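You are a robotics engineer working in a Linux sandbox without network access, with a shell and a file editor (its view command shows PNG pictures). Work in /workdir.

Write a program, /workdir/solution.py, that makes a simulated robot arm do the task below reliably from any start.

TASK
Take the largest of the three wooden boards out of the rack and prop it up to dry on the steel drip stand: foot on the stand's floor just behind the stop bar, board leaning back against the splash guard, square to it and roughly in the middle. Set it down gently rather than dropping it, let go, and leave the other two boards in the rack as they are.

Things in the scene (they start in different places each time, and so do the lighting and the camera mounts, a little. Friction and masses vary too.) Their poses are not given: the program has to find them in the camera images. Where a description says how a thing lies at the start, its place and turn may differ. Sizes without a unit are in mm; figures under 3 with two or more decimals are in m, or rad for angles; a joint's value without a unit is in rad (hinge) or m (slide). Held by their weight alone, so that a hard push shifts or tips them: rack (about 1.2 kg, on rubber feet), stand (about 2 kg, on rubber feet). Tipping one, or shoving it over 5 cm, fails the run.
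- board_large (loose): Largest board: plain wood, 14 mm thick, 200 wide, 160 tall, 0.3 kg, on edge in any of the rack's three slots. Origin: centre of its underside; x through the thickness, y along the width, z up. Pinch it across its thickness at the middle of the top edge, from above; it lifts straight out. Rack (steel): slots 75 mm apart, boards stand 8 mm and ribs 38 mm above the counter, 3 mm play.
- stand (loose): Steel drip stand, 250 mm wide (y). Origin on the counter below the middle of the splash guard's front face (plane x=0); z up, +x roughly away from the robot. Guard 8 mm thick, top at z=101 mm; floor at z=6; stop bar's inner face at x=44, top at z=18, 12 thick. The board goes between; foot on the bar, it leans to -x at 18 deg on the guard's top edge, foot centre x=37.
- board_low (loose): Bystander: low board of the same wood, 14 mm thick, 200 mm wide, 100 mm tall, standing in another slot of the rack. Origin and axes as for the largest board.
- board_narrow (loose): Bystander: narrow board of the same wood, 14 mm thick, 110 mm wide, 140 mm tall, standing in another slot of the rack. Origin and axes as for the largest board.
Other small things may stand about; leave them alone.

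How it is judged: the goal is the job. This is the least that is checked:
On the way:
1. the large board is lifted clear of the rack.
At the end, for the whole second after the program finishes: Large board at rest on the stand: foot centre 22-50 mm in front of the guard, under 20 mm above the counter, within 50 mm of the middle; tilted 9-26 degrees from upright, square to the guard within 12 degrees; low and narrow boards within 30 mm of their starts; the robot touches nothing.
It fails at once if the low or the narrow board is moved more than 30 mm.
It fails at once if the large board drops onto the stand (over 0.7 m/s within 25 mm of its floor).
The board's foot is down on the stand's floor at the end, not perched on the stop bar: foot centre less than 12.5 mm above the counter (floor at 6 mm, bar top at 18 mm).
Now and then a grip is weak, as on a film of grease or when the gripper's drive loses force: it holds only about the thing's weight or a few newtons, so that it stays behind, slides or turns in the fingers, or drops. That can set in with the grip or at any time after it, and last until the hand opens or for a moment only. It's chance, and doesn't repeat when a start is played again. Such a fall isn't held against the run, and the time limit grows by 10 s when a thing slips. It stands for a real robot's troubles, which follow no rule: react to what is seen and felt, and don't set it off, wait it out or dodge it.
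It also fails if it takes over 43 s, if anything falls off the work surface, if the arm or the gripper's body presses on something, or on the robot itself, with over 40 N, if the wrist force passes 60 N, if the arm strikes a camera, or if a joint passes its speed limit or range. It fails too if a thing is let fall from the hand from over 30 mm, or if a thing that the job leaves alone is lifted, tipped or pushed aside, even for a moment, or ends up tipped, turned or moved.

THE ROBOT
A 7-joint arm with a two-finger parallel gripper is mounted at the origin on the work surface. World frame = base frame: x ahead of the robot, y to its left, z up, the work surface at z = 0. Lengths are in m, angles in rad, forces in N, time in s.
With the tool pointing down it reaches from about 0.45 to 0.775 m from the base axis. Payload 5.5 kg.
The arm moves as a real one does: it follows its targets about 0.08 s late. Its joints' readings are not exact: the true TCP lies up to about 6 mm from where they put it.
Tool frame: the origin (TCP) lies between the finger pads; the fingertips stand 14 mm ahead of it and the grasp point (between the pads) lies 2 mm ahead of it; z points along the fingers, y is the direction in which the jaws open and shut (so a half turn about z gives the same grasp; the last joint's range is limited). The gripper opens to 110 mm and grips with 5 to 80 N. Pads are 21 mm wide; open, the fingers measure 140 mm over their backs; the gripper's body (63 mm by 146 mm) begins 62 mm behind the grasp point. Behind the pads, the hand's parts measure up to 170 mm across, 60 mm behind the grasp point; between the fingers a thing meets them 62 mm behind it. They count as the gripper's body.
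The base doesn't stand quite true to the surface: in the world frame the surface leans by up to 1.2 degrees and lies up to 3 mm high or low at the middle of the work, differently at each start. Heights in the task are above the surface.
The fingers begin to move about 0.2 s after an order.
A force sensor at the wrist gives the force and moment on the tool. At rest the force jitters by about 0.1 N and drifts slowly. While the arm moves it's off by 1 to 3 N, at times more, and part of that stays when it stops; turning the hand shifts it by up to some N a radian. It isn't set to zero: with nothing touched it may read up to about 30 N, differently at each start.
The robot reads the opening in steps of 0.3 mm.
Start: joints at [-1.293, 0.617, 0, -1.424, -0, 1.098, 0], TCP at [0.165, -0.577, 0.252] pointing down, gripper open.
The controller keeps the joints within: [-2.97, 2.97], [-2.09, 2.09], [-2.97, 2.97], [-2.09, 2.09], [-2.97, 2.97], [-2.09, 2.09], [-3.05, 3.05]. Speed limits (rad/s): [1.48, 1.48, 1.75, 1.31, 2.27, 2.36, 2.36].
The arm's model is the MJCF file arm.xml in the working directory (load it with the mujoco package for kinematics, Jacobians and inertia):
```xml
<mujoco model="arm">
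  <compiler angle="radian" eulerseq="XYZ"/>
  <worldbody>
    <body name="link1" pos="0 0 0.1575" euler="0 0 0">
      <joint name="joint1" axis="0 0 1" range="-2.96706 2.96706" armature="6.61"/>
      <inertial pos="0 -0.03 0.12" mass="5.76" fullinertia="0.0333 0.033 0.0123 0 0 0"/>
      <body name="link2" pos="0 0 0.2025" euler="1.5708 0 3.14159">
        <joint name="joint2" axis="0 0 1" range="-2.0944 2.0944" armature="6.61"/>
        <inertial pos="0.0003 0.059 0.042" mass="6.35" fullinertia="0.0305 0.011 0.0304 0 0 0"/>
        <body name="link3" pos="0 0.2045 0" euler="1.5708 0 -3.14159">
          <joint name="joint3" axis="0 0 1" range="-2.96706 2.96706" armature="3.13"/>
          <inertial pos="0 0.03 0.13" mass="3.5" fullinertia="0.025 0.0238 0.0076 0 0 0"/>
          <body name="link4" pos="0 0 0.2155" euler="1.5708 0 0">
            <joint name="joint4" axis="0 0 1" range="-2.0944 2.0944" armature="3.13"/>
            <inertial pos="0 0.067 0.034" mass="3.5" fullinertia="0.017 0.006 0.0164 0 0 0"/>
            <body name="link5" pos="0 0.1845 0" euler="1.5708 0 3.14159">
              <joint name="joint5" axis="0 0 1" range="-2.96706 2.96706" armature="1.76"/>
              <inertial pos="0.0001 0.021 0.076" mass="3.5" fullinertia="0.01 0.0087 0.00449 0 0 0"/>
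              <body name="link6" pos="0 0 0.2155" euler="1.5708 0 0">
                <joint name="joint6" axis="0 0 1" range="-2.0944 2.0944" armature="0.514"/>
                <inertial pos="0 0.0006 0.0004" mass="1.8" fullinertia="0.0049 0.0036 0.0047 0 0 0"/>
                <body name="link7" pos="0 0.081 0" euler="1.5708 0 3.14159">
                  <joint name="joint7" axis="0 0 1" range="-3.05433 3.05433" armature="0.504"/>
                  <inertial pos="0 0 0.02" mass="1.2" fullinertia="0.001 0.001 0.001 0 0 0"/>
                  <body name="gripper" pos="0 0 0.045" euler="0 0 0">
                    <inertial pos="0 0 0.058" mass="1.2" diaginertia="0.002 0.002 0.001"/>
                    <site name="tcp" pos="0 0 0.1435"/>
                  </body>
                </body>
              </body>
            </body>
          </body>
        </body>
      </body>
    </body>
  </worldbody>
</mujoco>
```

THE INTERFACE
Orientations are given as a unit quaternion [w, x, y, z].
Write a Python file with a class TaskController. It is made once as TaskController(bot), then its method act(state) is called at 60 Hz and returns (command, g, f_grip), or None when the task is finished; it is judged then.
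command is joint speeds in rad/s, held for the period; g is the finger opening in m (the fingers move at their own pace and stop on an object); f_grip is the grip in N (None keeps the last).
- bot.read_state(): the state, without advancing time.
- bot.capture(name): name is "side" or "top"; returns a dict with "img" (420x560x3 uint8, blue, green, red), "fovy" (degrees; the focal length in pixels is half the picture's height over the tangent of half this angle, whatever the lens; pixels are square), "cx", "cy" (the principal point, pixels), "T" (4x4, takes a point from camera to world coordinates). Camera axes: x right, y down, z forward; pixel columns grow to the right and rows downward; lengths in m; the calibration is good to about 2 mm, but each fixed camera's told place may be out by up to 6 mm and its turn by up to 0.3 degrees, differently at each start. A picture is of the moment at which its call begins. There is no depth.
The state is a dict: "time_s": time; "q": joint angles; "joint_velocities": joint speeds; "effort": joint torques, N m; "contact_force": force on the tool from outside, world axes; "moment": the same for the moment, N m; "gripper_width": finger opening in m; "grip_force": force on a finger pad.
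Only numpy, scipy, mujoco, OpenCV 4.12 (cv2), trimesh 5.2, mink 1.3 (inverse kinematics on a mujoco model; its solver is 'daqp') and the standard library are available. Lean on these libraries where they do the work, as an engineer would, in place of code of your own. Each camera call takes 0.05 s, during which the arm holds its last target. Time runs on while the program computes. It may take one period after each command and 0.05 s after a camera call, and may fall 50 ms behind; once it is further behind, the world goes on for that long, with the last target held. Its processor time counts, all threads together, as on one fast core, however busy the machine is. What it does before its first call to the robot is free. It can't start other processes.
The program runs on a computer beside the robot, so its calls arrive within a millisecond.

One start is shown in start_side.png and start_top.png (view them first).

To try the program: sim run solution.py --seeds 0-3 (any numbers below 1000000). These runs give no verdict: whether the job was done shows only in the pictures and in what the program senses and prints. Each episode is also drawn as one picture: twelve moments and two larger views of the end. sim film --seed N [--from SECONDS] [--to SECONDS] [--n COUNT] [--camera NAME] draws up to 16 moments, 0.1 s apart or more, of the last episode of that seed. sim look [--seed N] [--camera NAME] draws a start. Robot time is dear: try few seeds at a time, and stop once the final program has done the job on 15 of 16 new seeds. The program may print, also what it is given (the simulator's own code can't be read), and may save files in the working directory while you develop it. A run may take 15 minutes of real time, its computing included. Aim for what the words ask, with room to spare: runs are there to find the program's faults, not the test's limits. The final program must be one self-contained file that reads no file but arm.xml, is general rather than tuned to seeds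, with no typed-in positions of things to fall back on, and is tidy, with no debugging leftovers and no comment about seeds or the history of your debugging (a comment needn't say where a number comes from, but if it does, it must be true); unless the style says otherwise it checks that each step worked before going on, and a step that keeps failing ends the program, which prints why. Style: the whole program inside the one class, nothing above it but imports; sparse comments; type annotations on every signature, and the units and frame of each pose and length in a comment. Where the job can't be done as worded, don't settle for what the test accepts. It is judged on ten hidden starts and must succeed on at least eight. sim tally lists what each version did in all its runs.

View /workdir/start_side.png

View /workdir/start_top.png

```bash
cd /workdir; ls -la; sim --help; nproc; python -V
```

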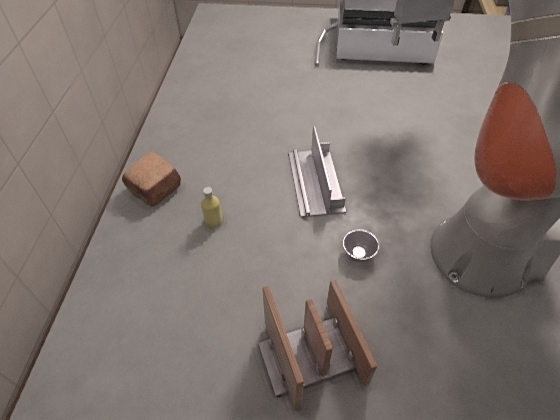

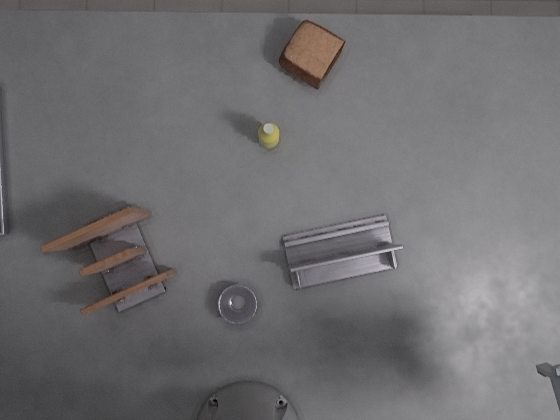

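```text
total 552
drwxr-xr-x  3 agent agent   4096 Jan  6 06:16 .
drwxr-xr-x 23 root  root    4096 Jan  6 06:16 ..
-rw-r--r--  1 agent agent   2241 Jan  1  1970 arm.xml
drwxr-xr-x  2 agent agent   4096 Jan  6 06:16 pics
-rw-r--r--  1 agent agent 278863 Jan  1  1970 start_side.png
-rw-r--r--  1 agent agent 264699 Jan  1  1970 start_top.png
usage: sim [-h] {run,look,film,tally} ...

positional arguments:
  {run,look,film,tally}

options:
  -h, --help            show this help message and exit
4
Python 3.13.15
```

```bash
cd /workdir; sim run --help; sim look --help; sim film --help; sim tally; sim look --seed 1; ls pics
```

```text
usage: sim run [-h] [--seeds SEEDS] [--film] program

positional arguments:
  program

options:
  -h, --help     show this help message and exit
  --seeds SEEDS
  --film
usage: sim look [-h] [--seed SEED] [--camera CAMERA]

options:
  -h, --help       show this help message and exit
  --seed SEED
  --camera CAMERA
usage: sim film [-h] [--seed SEED] [--from START] [--to STOP] [--n N]
                [--camera CAMERA]

options:
  -h, --help       show this help message and exit
  --seed SEED
  --from START
  --to STOP
  --n N
  --camera CAMERA
no runs yet
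picture: /workdir/pics/look_1.png
look_1.png
```

View /workdir/pics/look_1.png

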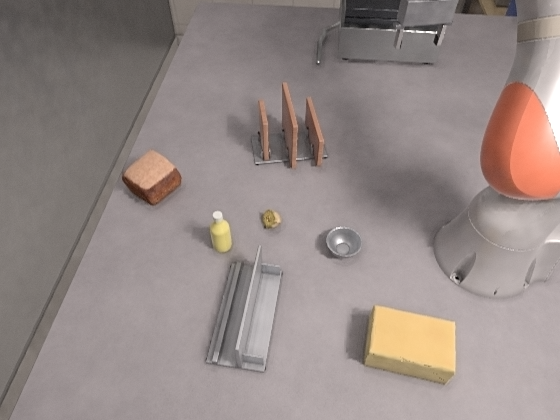

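```bash
cd /workdir; mkdir -p data; cat > grab.py <<'E'
import pickle, time, os, numpy as np
class TaskController:
    def __init__(self, bot):
        d={n:bot.capture(n) for n in ("side","top")}
        d["side2"]=bot.capture("side"); d["top2"]=bot.capture("top")
        d["state"]=bot.read_state()
        k=len(os.listdir("data"))
        pickle.dump(d,open(f"data/{k:03d}_{os.getpid()}.pkl","wb"))
        np.set_printoptions(precision=4,suppress=True)
        print(k)
        if k<2:
            for n in ("side","top"): print({a:b for a,b in d[n].items() if a!="img"})
            print(d["state"])
    def act(self, s): return None
E
time sim run grab.py --seeds 0-11; ls data pics
```

```text
seed 0: ran (1.5 s)
  peaks (forces smoothed over 0.04 s; joint_speed as a share of its limit): {'wrist_N': 0.03, 'joint_speed': 0.0}
  printed:
    2
seed 1: ran (1.5 s)
  peaks (forces smoothed over 0.04 s; joint_speed as a share of its limit): {'wrist_N': 0.02, 'joint_speed': 0.0}
  printed:
    0
    {'fovy': 50.57058774891453, 'cx': 276.57707652229493, 'cy': 209.03034434019855, 'T': array([[-0.9944, -0.0906,  0.0538,  0.4626],
           [-0.1041,  0.7678, -0.6321,  0.6671],
           [ 0.0159, -0.6342, -0.773 ,  0.9335],
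           [ 0.    ,  0.    ,  0.    ,  1.    ]])}
    {'fovy': 45.462141403743324, 'cx': 272.4901038980764, 'cy': 204.08337681266218, 'T': array([[ 0.0147, -0.998 ,  0.0619,  0.4697],
           [-0.9996, -0.0163, -0.0251, -0.0361],
           [ 0.026 , -0.0615, -0.9978,  1.1751],
           [ 0.    ,  0.    ,  0.    ,  1.    ]])}
    {'time_s': 0.2, 'q': array([-1.293 ,  0.6173, -0.    , -1.4244, -0.    ,  1.0983,  0.    ]), 'joint_velocities': array([-0.0004,  0.0003, -0.0003, -0.0016, -0.    ,  0.001 ,  0.0003]), 'effort': array([  0.9928, -60.3177,   0.0598,  24.6837,  -0.6215,   0.0021,
             0.0104]), 'contact_force': array([ 1.3564, -8.8897, -4.1024]), 'moment': array([-0.1099, -0.0101, -0.0242]), 'grip_force': 0.0, 'gripper_width': 0.110432}
seed 2: ran (1.5 s)
  peaks (forces smoothed over 0.04 s; joint_speed as a share of its limit): {'wrist_N': 0.03, 'joint_speed': 0.0}
  printed:
    3
seed 3: ran (1.5 s)
  peaks (forces smoothed over 0.04 s; joint_speed as a share of its limit): {'wrist_N': 0.03, 'joint_speed': 0.0}
  printed:
    1
    {'fovy': 50.57058774891453, 'cx': 276.57707652229493, 'cy': 209.03034434019855, 'T': array([[-0.9922, -0.0897,  0.0868,  0.4296],
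           [-0.1242,  0.7791, -0.6145,  0.6738],
           [-0.0125, -0.6205, -0.7841,  0.9299],
           [ 0.    ,  0.    ,  0.    ,  1.    ]])}
    {'fovy': 45.462141403743324, 'cx': 272.4901038980764, 'cy': 204.08337681266218, 'T': array([[ 0.0151, -0.9984,  0.0551,  0.453 ],
           [-0.9998, -0.0145,  0.0118, -0.0765],
           [-0.011 , -0.0552, -0.9984,  1.2042],
           [ 0.    ,  0.    ,  0.    ,  1.    ]])}
    {'time_s': 0.2, 'q': array([-1.293 ,  0.6173, -0.    , -1.4244, -0.    ,  1.0983, -0.    ]), 'joint_velocities': array([-0.0014,  0.0003, -0.0008,  0.0001, -0.0009,  0.    , -0.0004]), 'effort': array([ -1.236 , -60.433 ,  -1.0524,  24.5779,  -0.72  ,  -0.016 ,
            -0.0415]), 'contact_force': array([ 4.3981, -0.0946,  0.4509]), 'moment': array([ 0.004 , -0.0567, -0.0313]), 'grip_force': 0.0, 'gripper_width': 0.110432}
seed 4: ran (1.5 s)
  peaks (forces smoothed over 0.04 s; joint_speed as a share of its limit): {'wrist_N': 0.03, 'joint_speed': 0.0}
  printed:
    4
seed 5: ran (1.5 s)
  peaks (forces smoothed over 0.04 s; joint_speed as a share of its limit): {'wrist_N': 0.03, 'joint_speed': 0.0}
  printed:
    5
seed 6: ran (1.5 s)
  peaks (forces smoothed over 0.04 s; joint_speed as a share of its limit): {'wrist_N': 0.03, 'joint_speed': 0.0}
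  printed:
    6
seed 7: ran (1.5 s)
  peaks (forces smoothed over 0.04 s; joint_speed as a share of its limit): {'wrist_N': 0.03, 'joint_speed': 0.0}
  printed:
    7
seed 8: ran (1.5 s)
  peaks (forces smoothed over 0.04 s; joint_speed as a share of its limit): {'wrist_N': 0.03, 'joint_speed': 0.0}
  printed:
    8
seed 9: ran (1.5 s)
  peaks (forces smoothed over 0.04 s; joint_speed as a share of its limit): {'wrist_N': 0.03, 'joint_speed': 0.0}
  printed:
    9
seed 10: ran (1.5 s)
  peaks (forces smoothed over 0.04 s; joint_speed as a share of its limit): {'wrist_N': 0.03, 'joint_speed': 0.0}
  printed:
    10
seed 11: ran (1.5 s)
  peaks (forces smoothed over 0.04 s; joint_speed as a share of its limit): {'wrist_N': 0.02, 'joint_speed': 0.0}
  printed:
    11
12 run
data:
000_1014.pkl
001_1018.pkl
002_1010.pkl
003_1016.pkl
004_1461.pkl
005_1572.pkl
006_1575.pkl
007_1578.pkl
008_1728.pkl
009_2164.pkl
010_2249.pkl
011_2250.pkl

pics:
look_1.png

real	0m42.334s
user	0m0.056s
sys	0m0.004s
```

```bash
cd /workdir; cat > m.py <<'E'
import pickle,glob,cv2,numpy as np
D=[pickle.load(open(f,'rb')) for f in sorted(glob.glob('data/*.pkl'))]
for n in ('side','top'):
    ims=[d[n]['img'] for d in D]
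    cv2.imwrite(f'pics/m_{n}.png',np.vstack([np.hstack(ims[i:i+3]) for i in range(0,12,3)]))
print(np.std(D[0]['top']['img'].astype(float)-D[0]['top2']['img']))
E
python m.py
```

View /workdir/pics/m_side.png

View /workdir/pics/m_top.png

```text
1.9969782364204298
```

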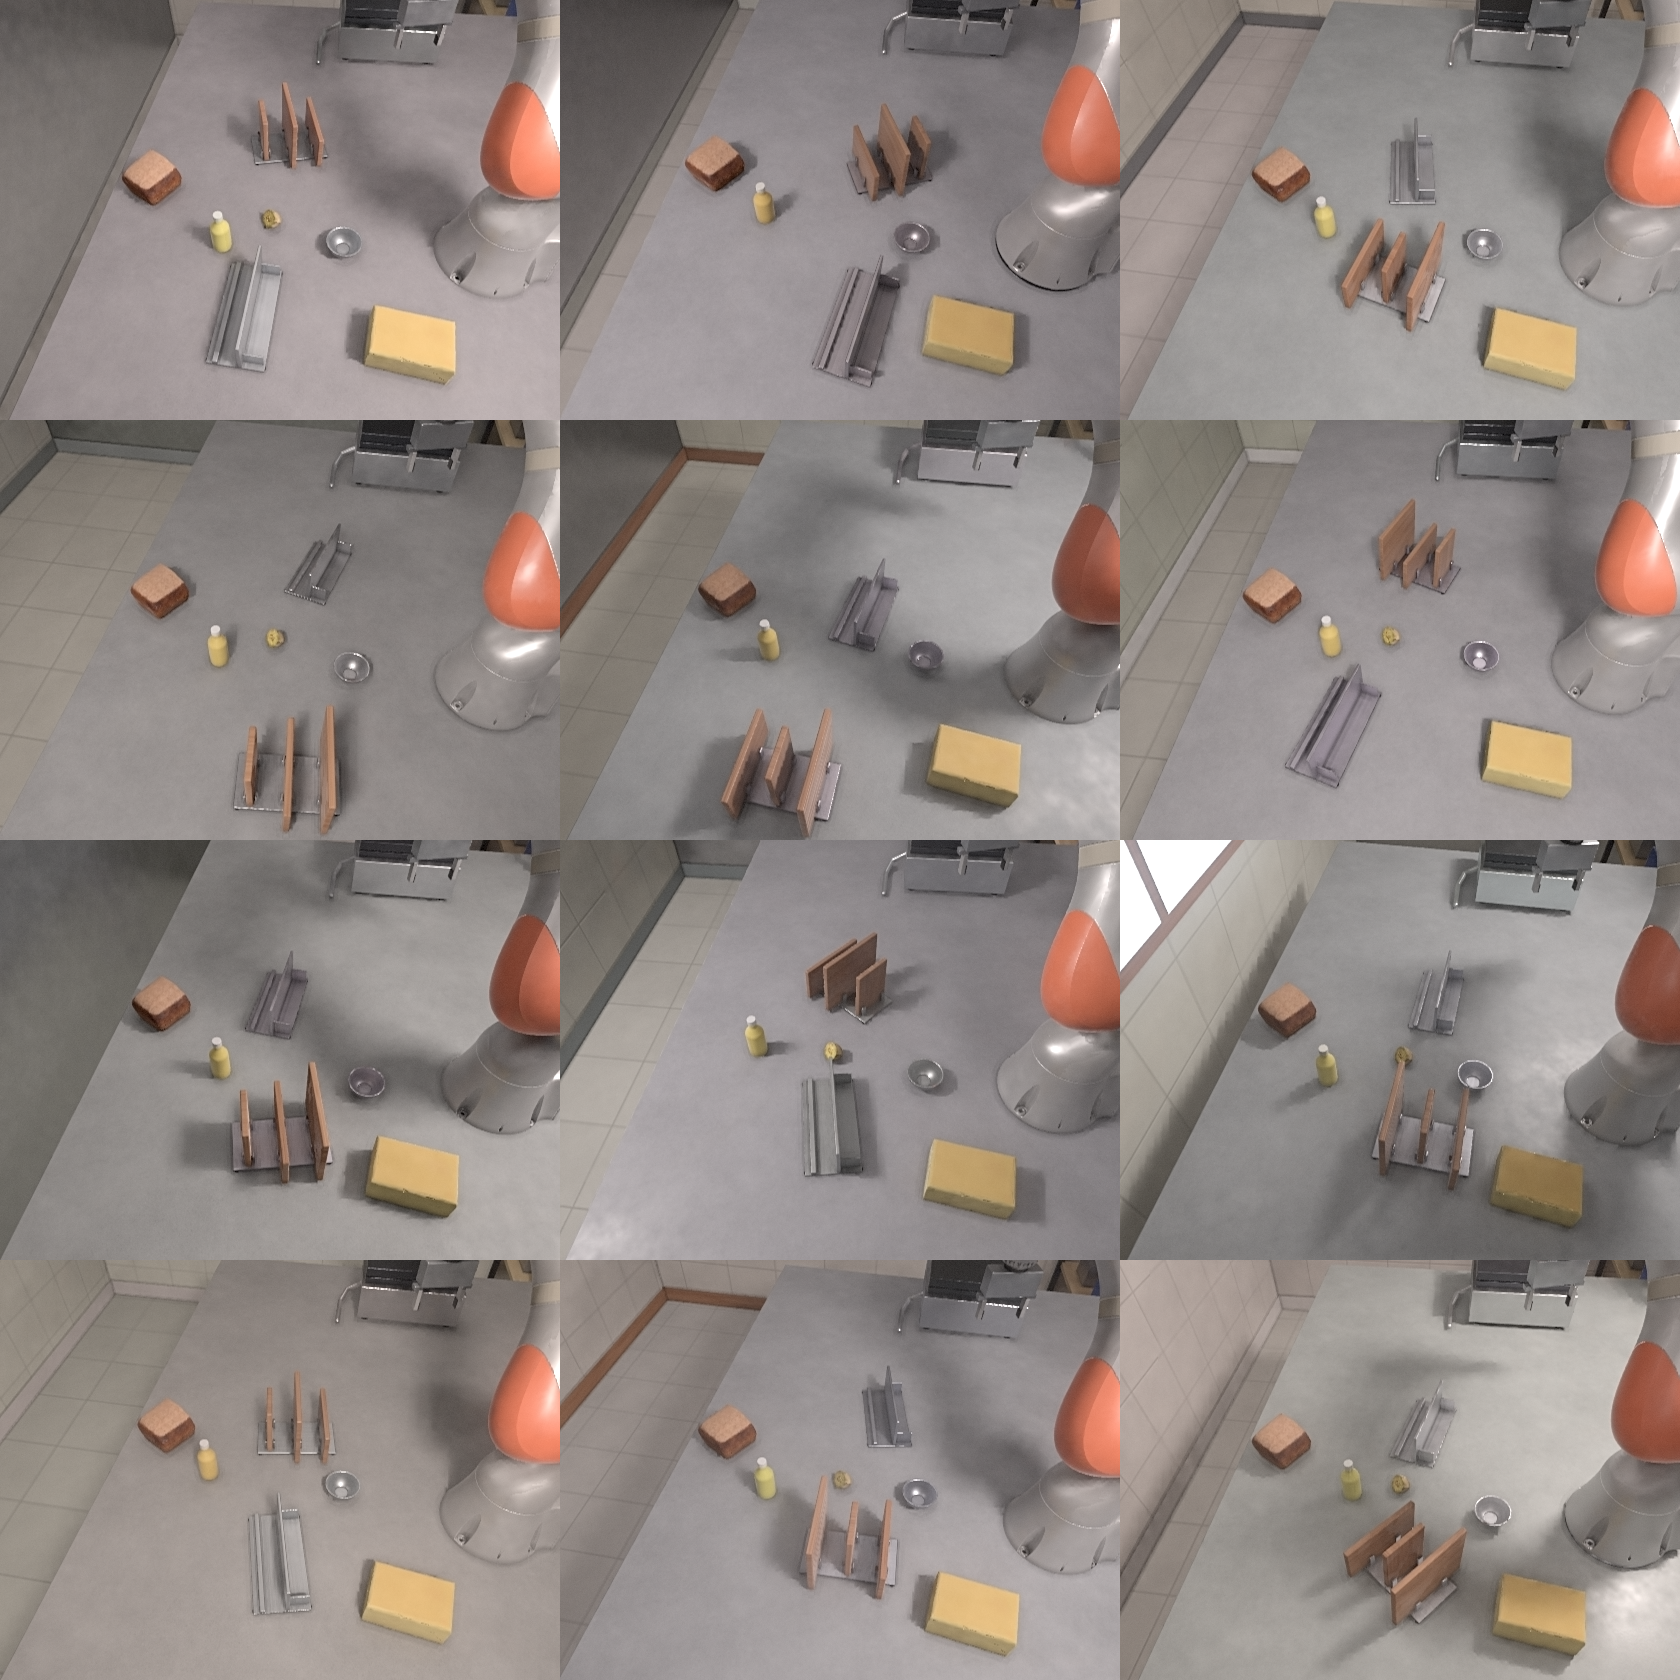

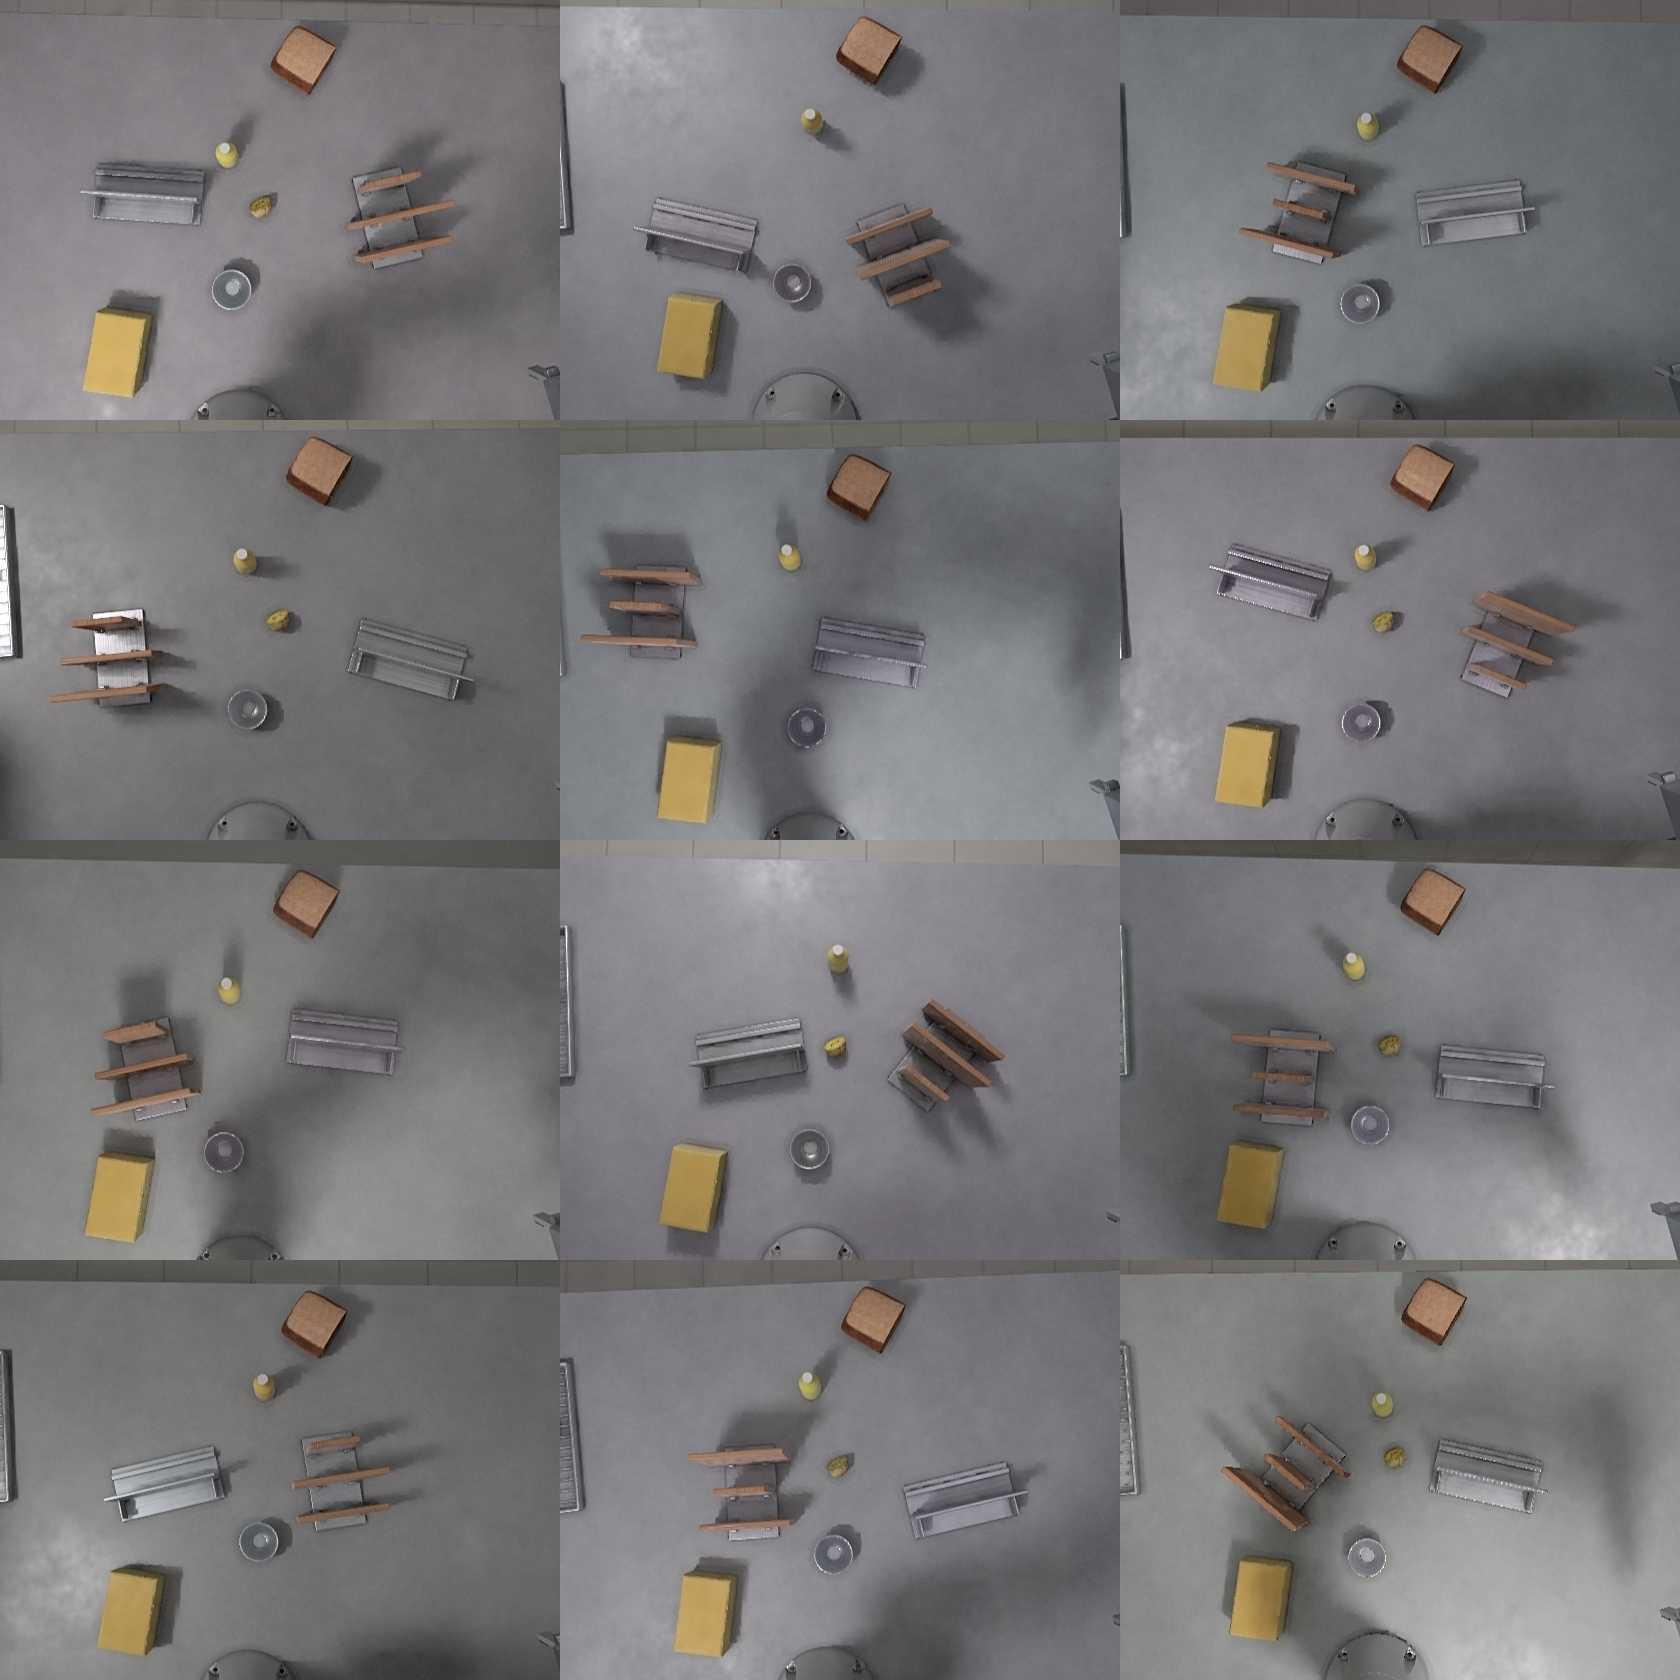

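```bash
cd /workdir; cat > m2.py <<'E'
import pickle,glob,cv2,numpy as np
D=[pickle.load(open(f,'rb')) for f in sorted(glob.glob('data/*.pkl'))]
top={0:(145,195),3:(410,240),7:(190,215),10:(405,240)}
side={0:(245,310),3:(320,145),7:(272,285),10:(328,150)}
rows=[]
for k in top:
    r=[]
    for n,c in(('top',top[k]),('side',side[k])):
        im=((D[k][n]['img'].astype(float)+D[k][n+'2']['img'])/2).astype(np.uint8)
        w=75 if n=='top' else 60
        h=50 if n=='top' else 75
        cr=im[c[1]-h:c[1]+h,c[0]-w:c[0]+w]
        if n=='side': cr=cv2.rotate(cr,cv2.ROTATE_90_CLOCKWISE)[10:110]
        r.append(cv2.convertScaleAbs(cv2.resize(cr,None,fx=5,fy=5,interpolation=cv2.INTER_CUBIC),alpha=1.4))
    rows.append(np.hstack(r))
cv2.imwrite('pics/z.png',np.vstack(rows))
E
python m2.py
```

View /workdir/pics/z.png

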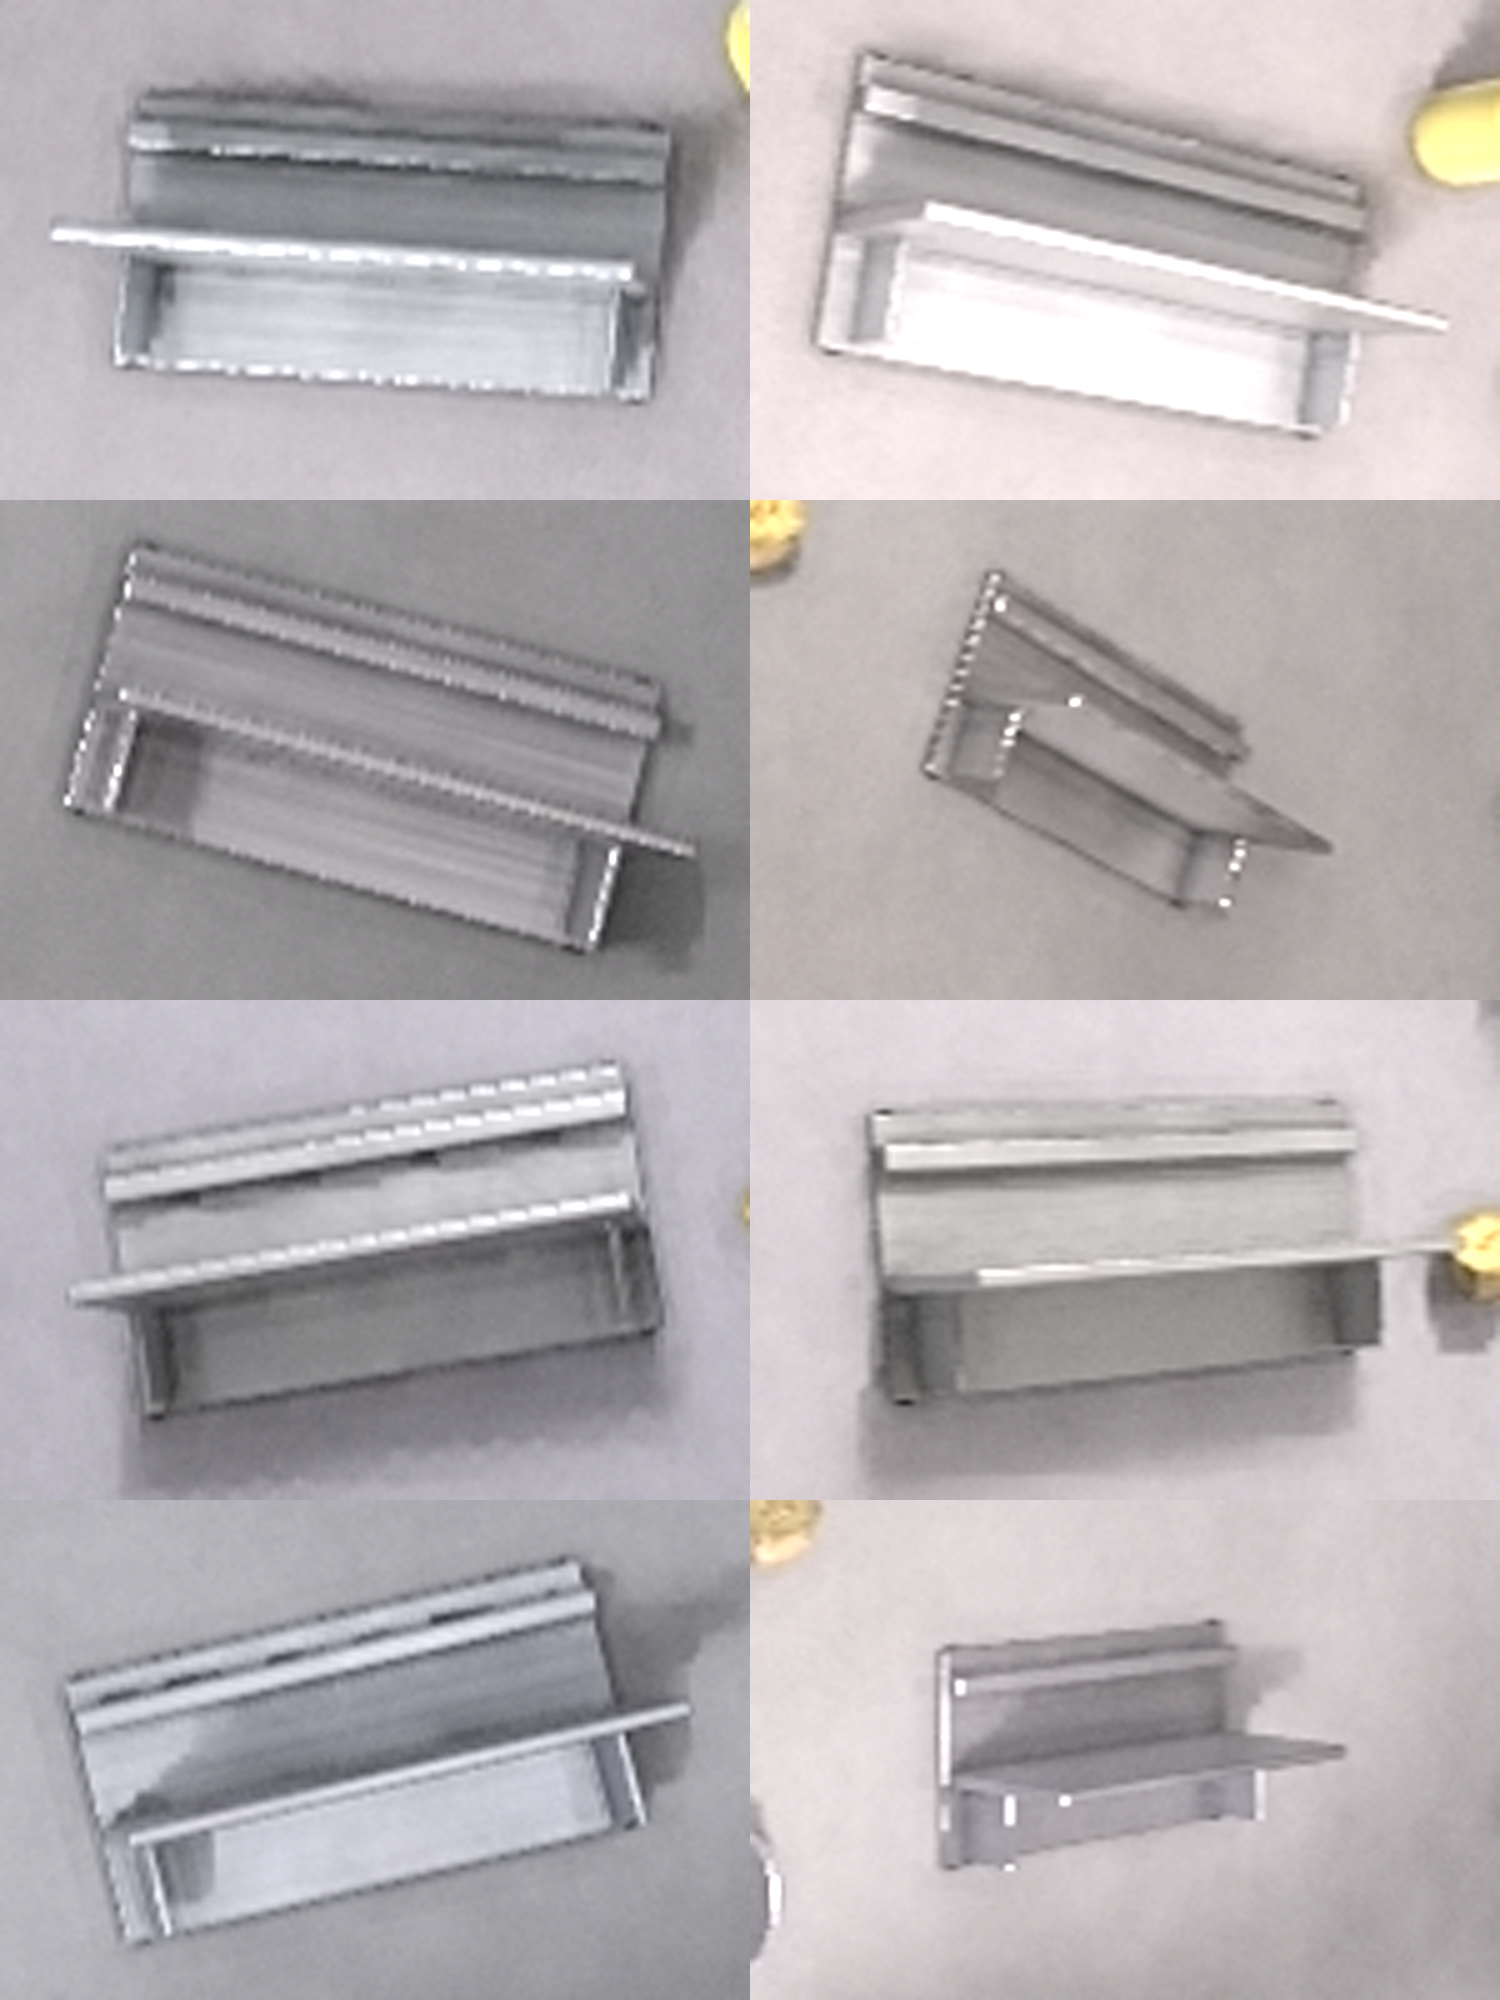

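```bash
cd /workdir; cat > vis.py <<'E'
import itertools
import cv2, numpy as np
from scipy.ndimage import map_coordinates
from scipy.optimize import least_squares, minimize
from scipy.spatial.transform import Rotation

class V:
    LARGE = np.array([[-.007,-.1,0],[.007,.1,.16]])
    LOW = np.array([[-.007,-.1,0],[.007,.1,.10]])
    NARROW = np.array([[-.007,-.055,0],[.007,.055,.14]])
    STAND = np.array([[[-.058,-.125,.001],[.068,.125,.006]],
                      [[-.008,-.125,.006],[0,.125,.101]],
                      [[.044,-.125,.006],[.056,.125,.018]],
                      [[-.058,-.115,.006],[-.008,-.109,.04]],
                      [[-.058,.109,.006],[-.008,.115,.04]]])
    @staticmethod
    def pose(p, rotvec=(0,0,0)):
        T=np.eye(4); T[:3,:3]=Rotation.from_rotvec(rotvec).as_matrix(); T[:3,3]=p; return T
    @staticmethod
    def apply(T,p): return p@T[:3,:3].T+T[:3,3]
    def view(self, shot):
        img=shot["img"].astype(np.float32)
        f=img.shape[0]/2/np.tan(np.radians(shot["fovy"])/2)
        K=np.array([[f,0,shot["cx"]],[0,f,shot["cy"]],[0,0,1]])
        b,g,r=cv2.split(cv2.GaussianBlur(img,(0,0),.6))
        red=(r-g)/(r+8); yellow=(g-b)/(r+8)
        wood=np.clip((red-.05)/.14,0,1)*np.clip((yellow)/.05,0,1)*(yellow<1.3*red)*(red<.42)
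        grey=np.log(cv2.GaussianBlur(img,(0,0),.6).mean(2)+10)
        grad=np.dstack([cv2.Sobel(grey,-1,1,0,ksize=1),cv2.Sobel(grey,-1,0,1,ksize=1)])/2
        return dict(P=K@np.linalg.inv(shot["T"])[:3],eye=shot["T"][:3,3],wood=wood.astype(np.float32),grey=grey,grad=grad,red=red,yellow=yellow)
    def project(self,v,p):
        h=p@v["P"][:,:3].T+v["P"][:,3]
        return h[...,:2]/h[...,2:]
if __name__=="__main__":
    import pickle,glob
    D=[pickle.load(open(f,'rb')) for f in sorted(glob.glob('data/*.pkl'))]
    s=V()
    rows=[]
    for k in (1,7,8):
        for n in('top','side'):
            v=s.view(D[k][n])
            rows.append(np.hstack([np.clip(v['red']*500+50,0,255),np.clip(v['yellow']*500+50,0,255),v['wood']*255]))
    cv2.imwrite('pics/z.png',np.vstack(rows))
E
python vis.py
```

View /workdir/pics/z.png

```text
[ WARN:0@1.531] global loadsave.cpp:1063 imwrite_ Unsupported depth image for selected encoder is fallbacked to CV_8U.
```

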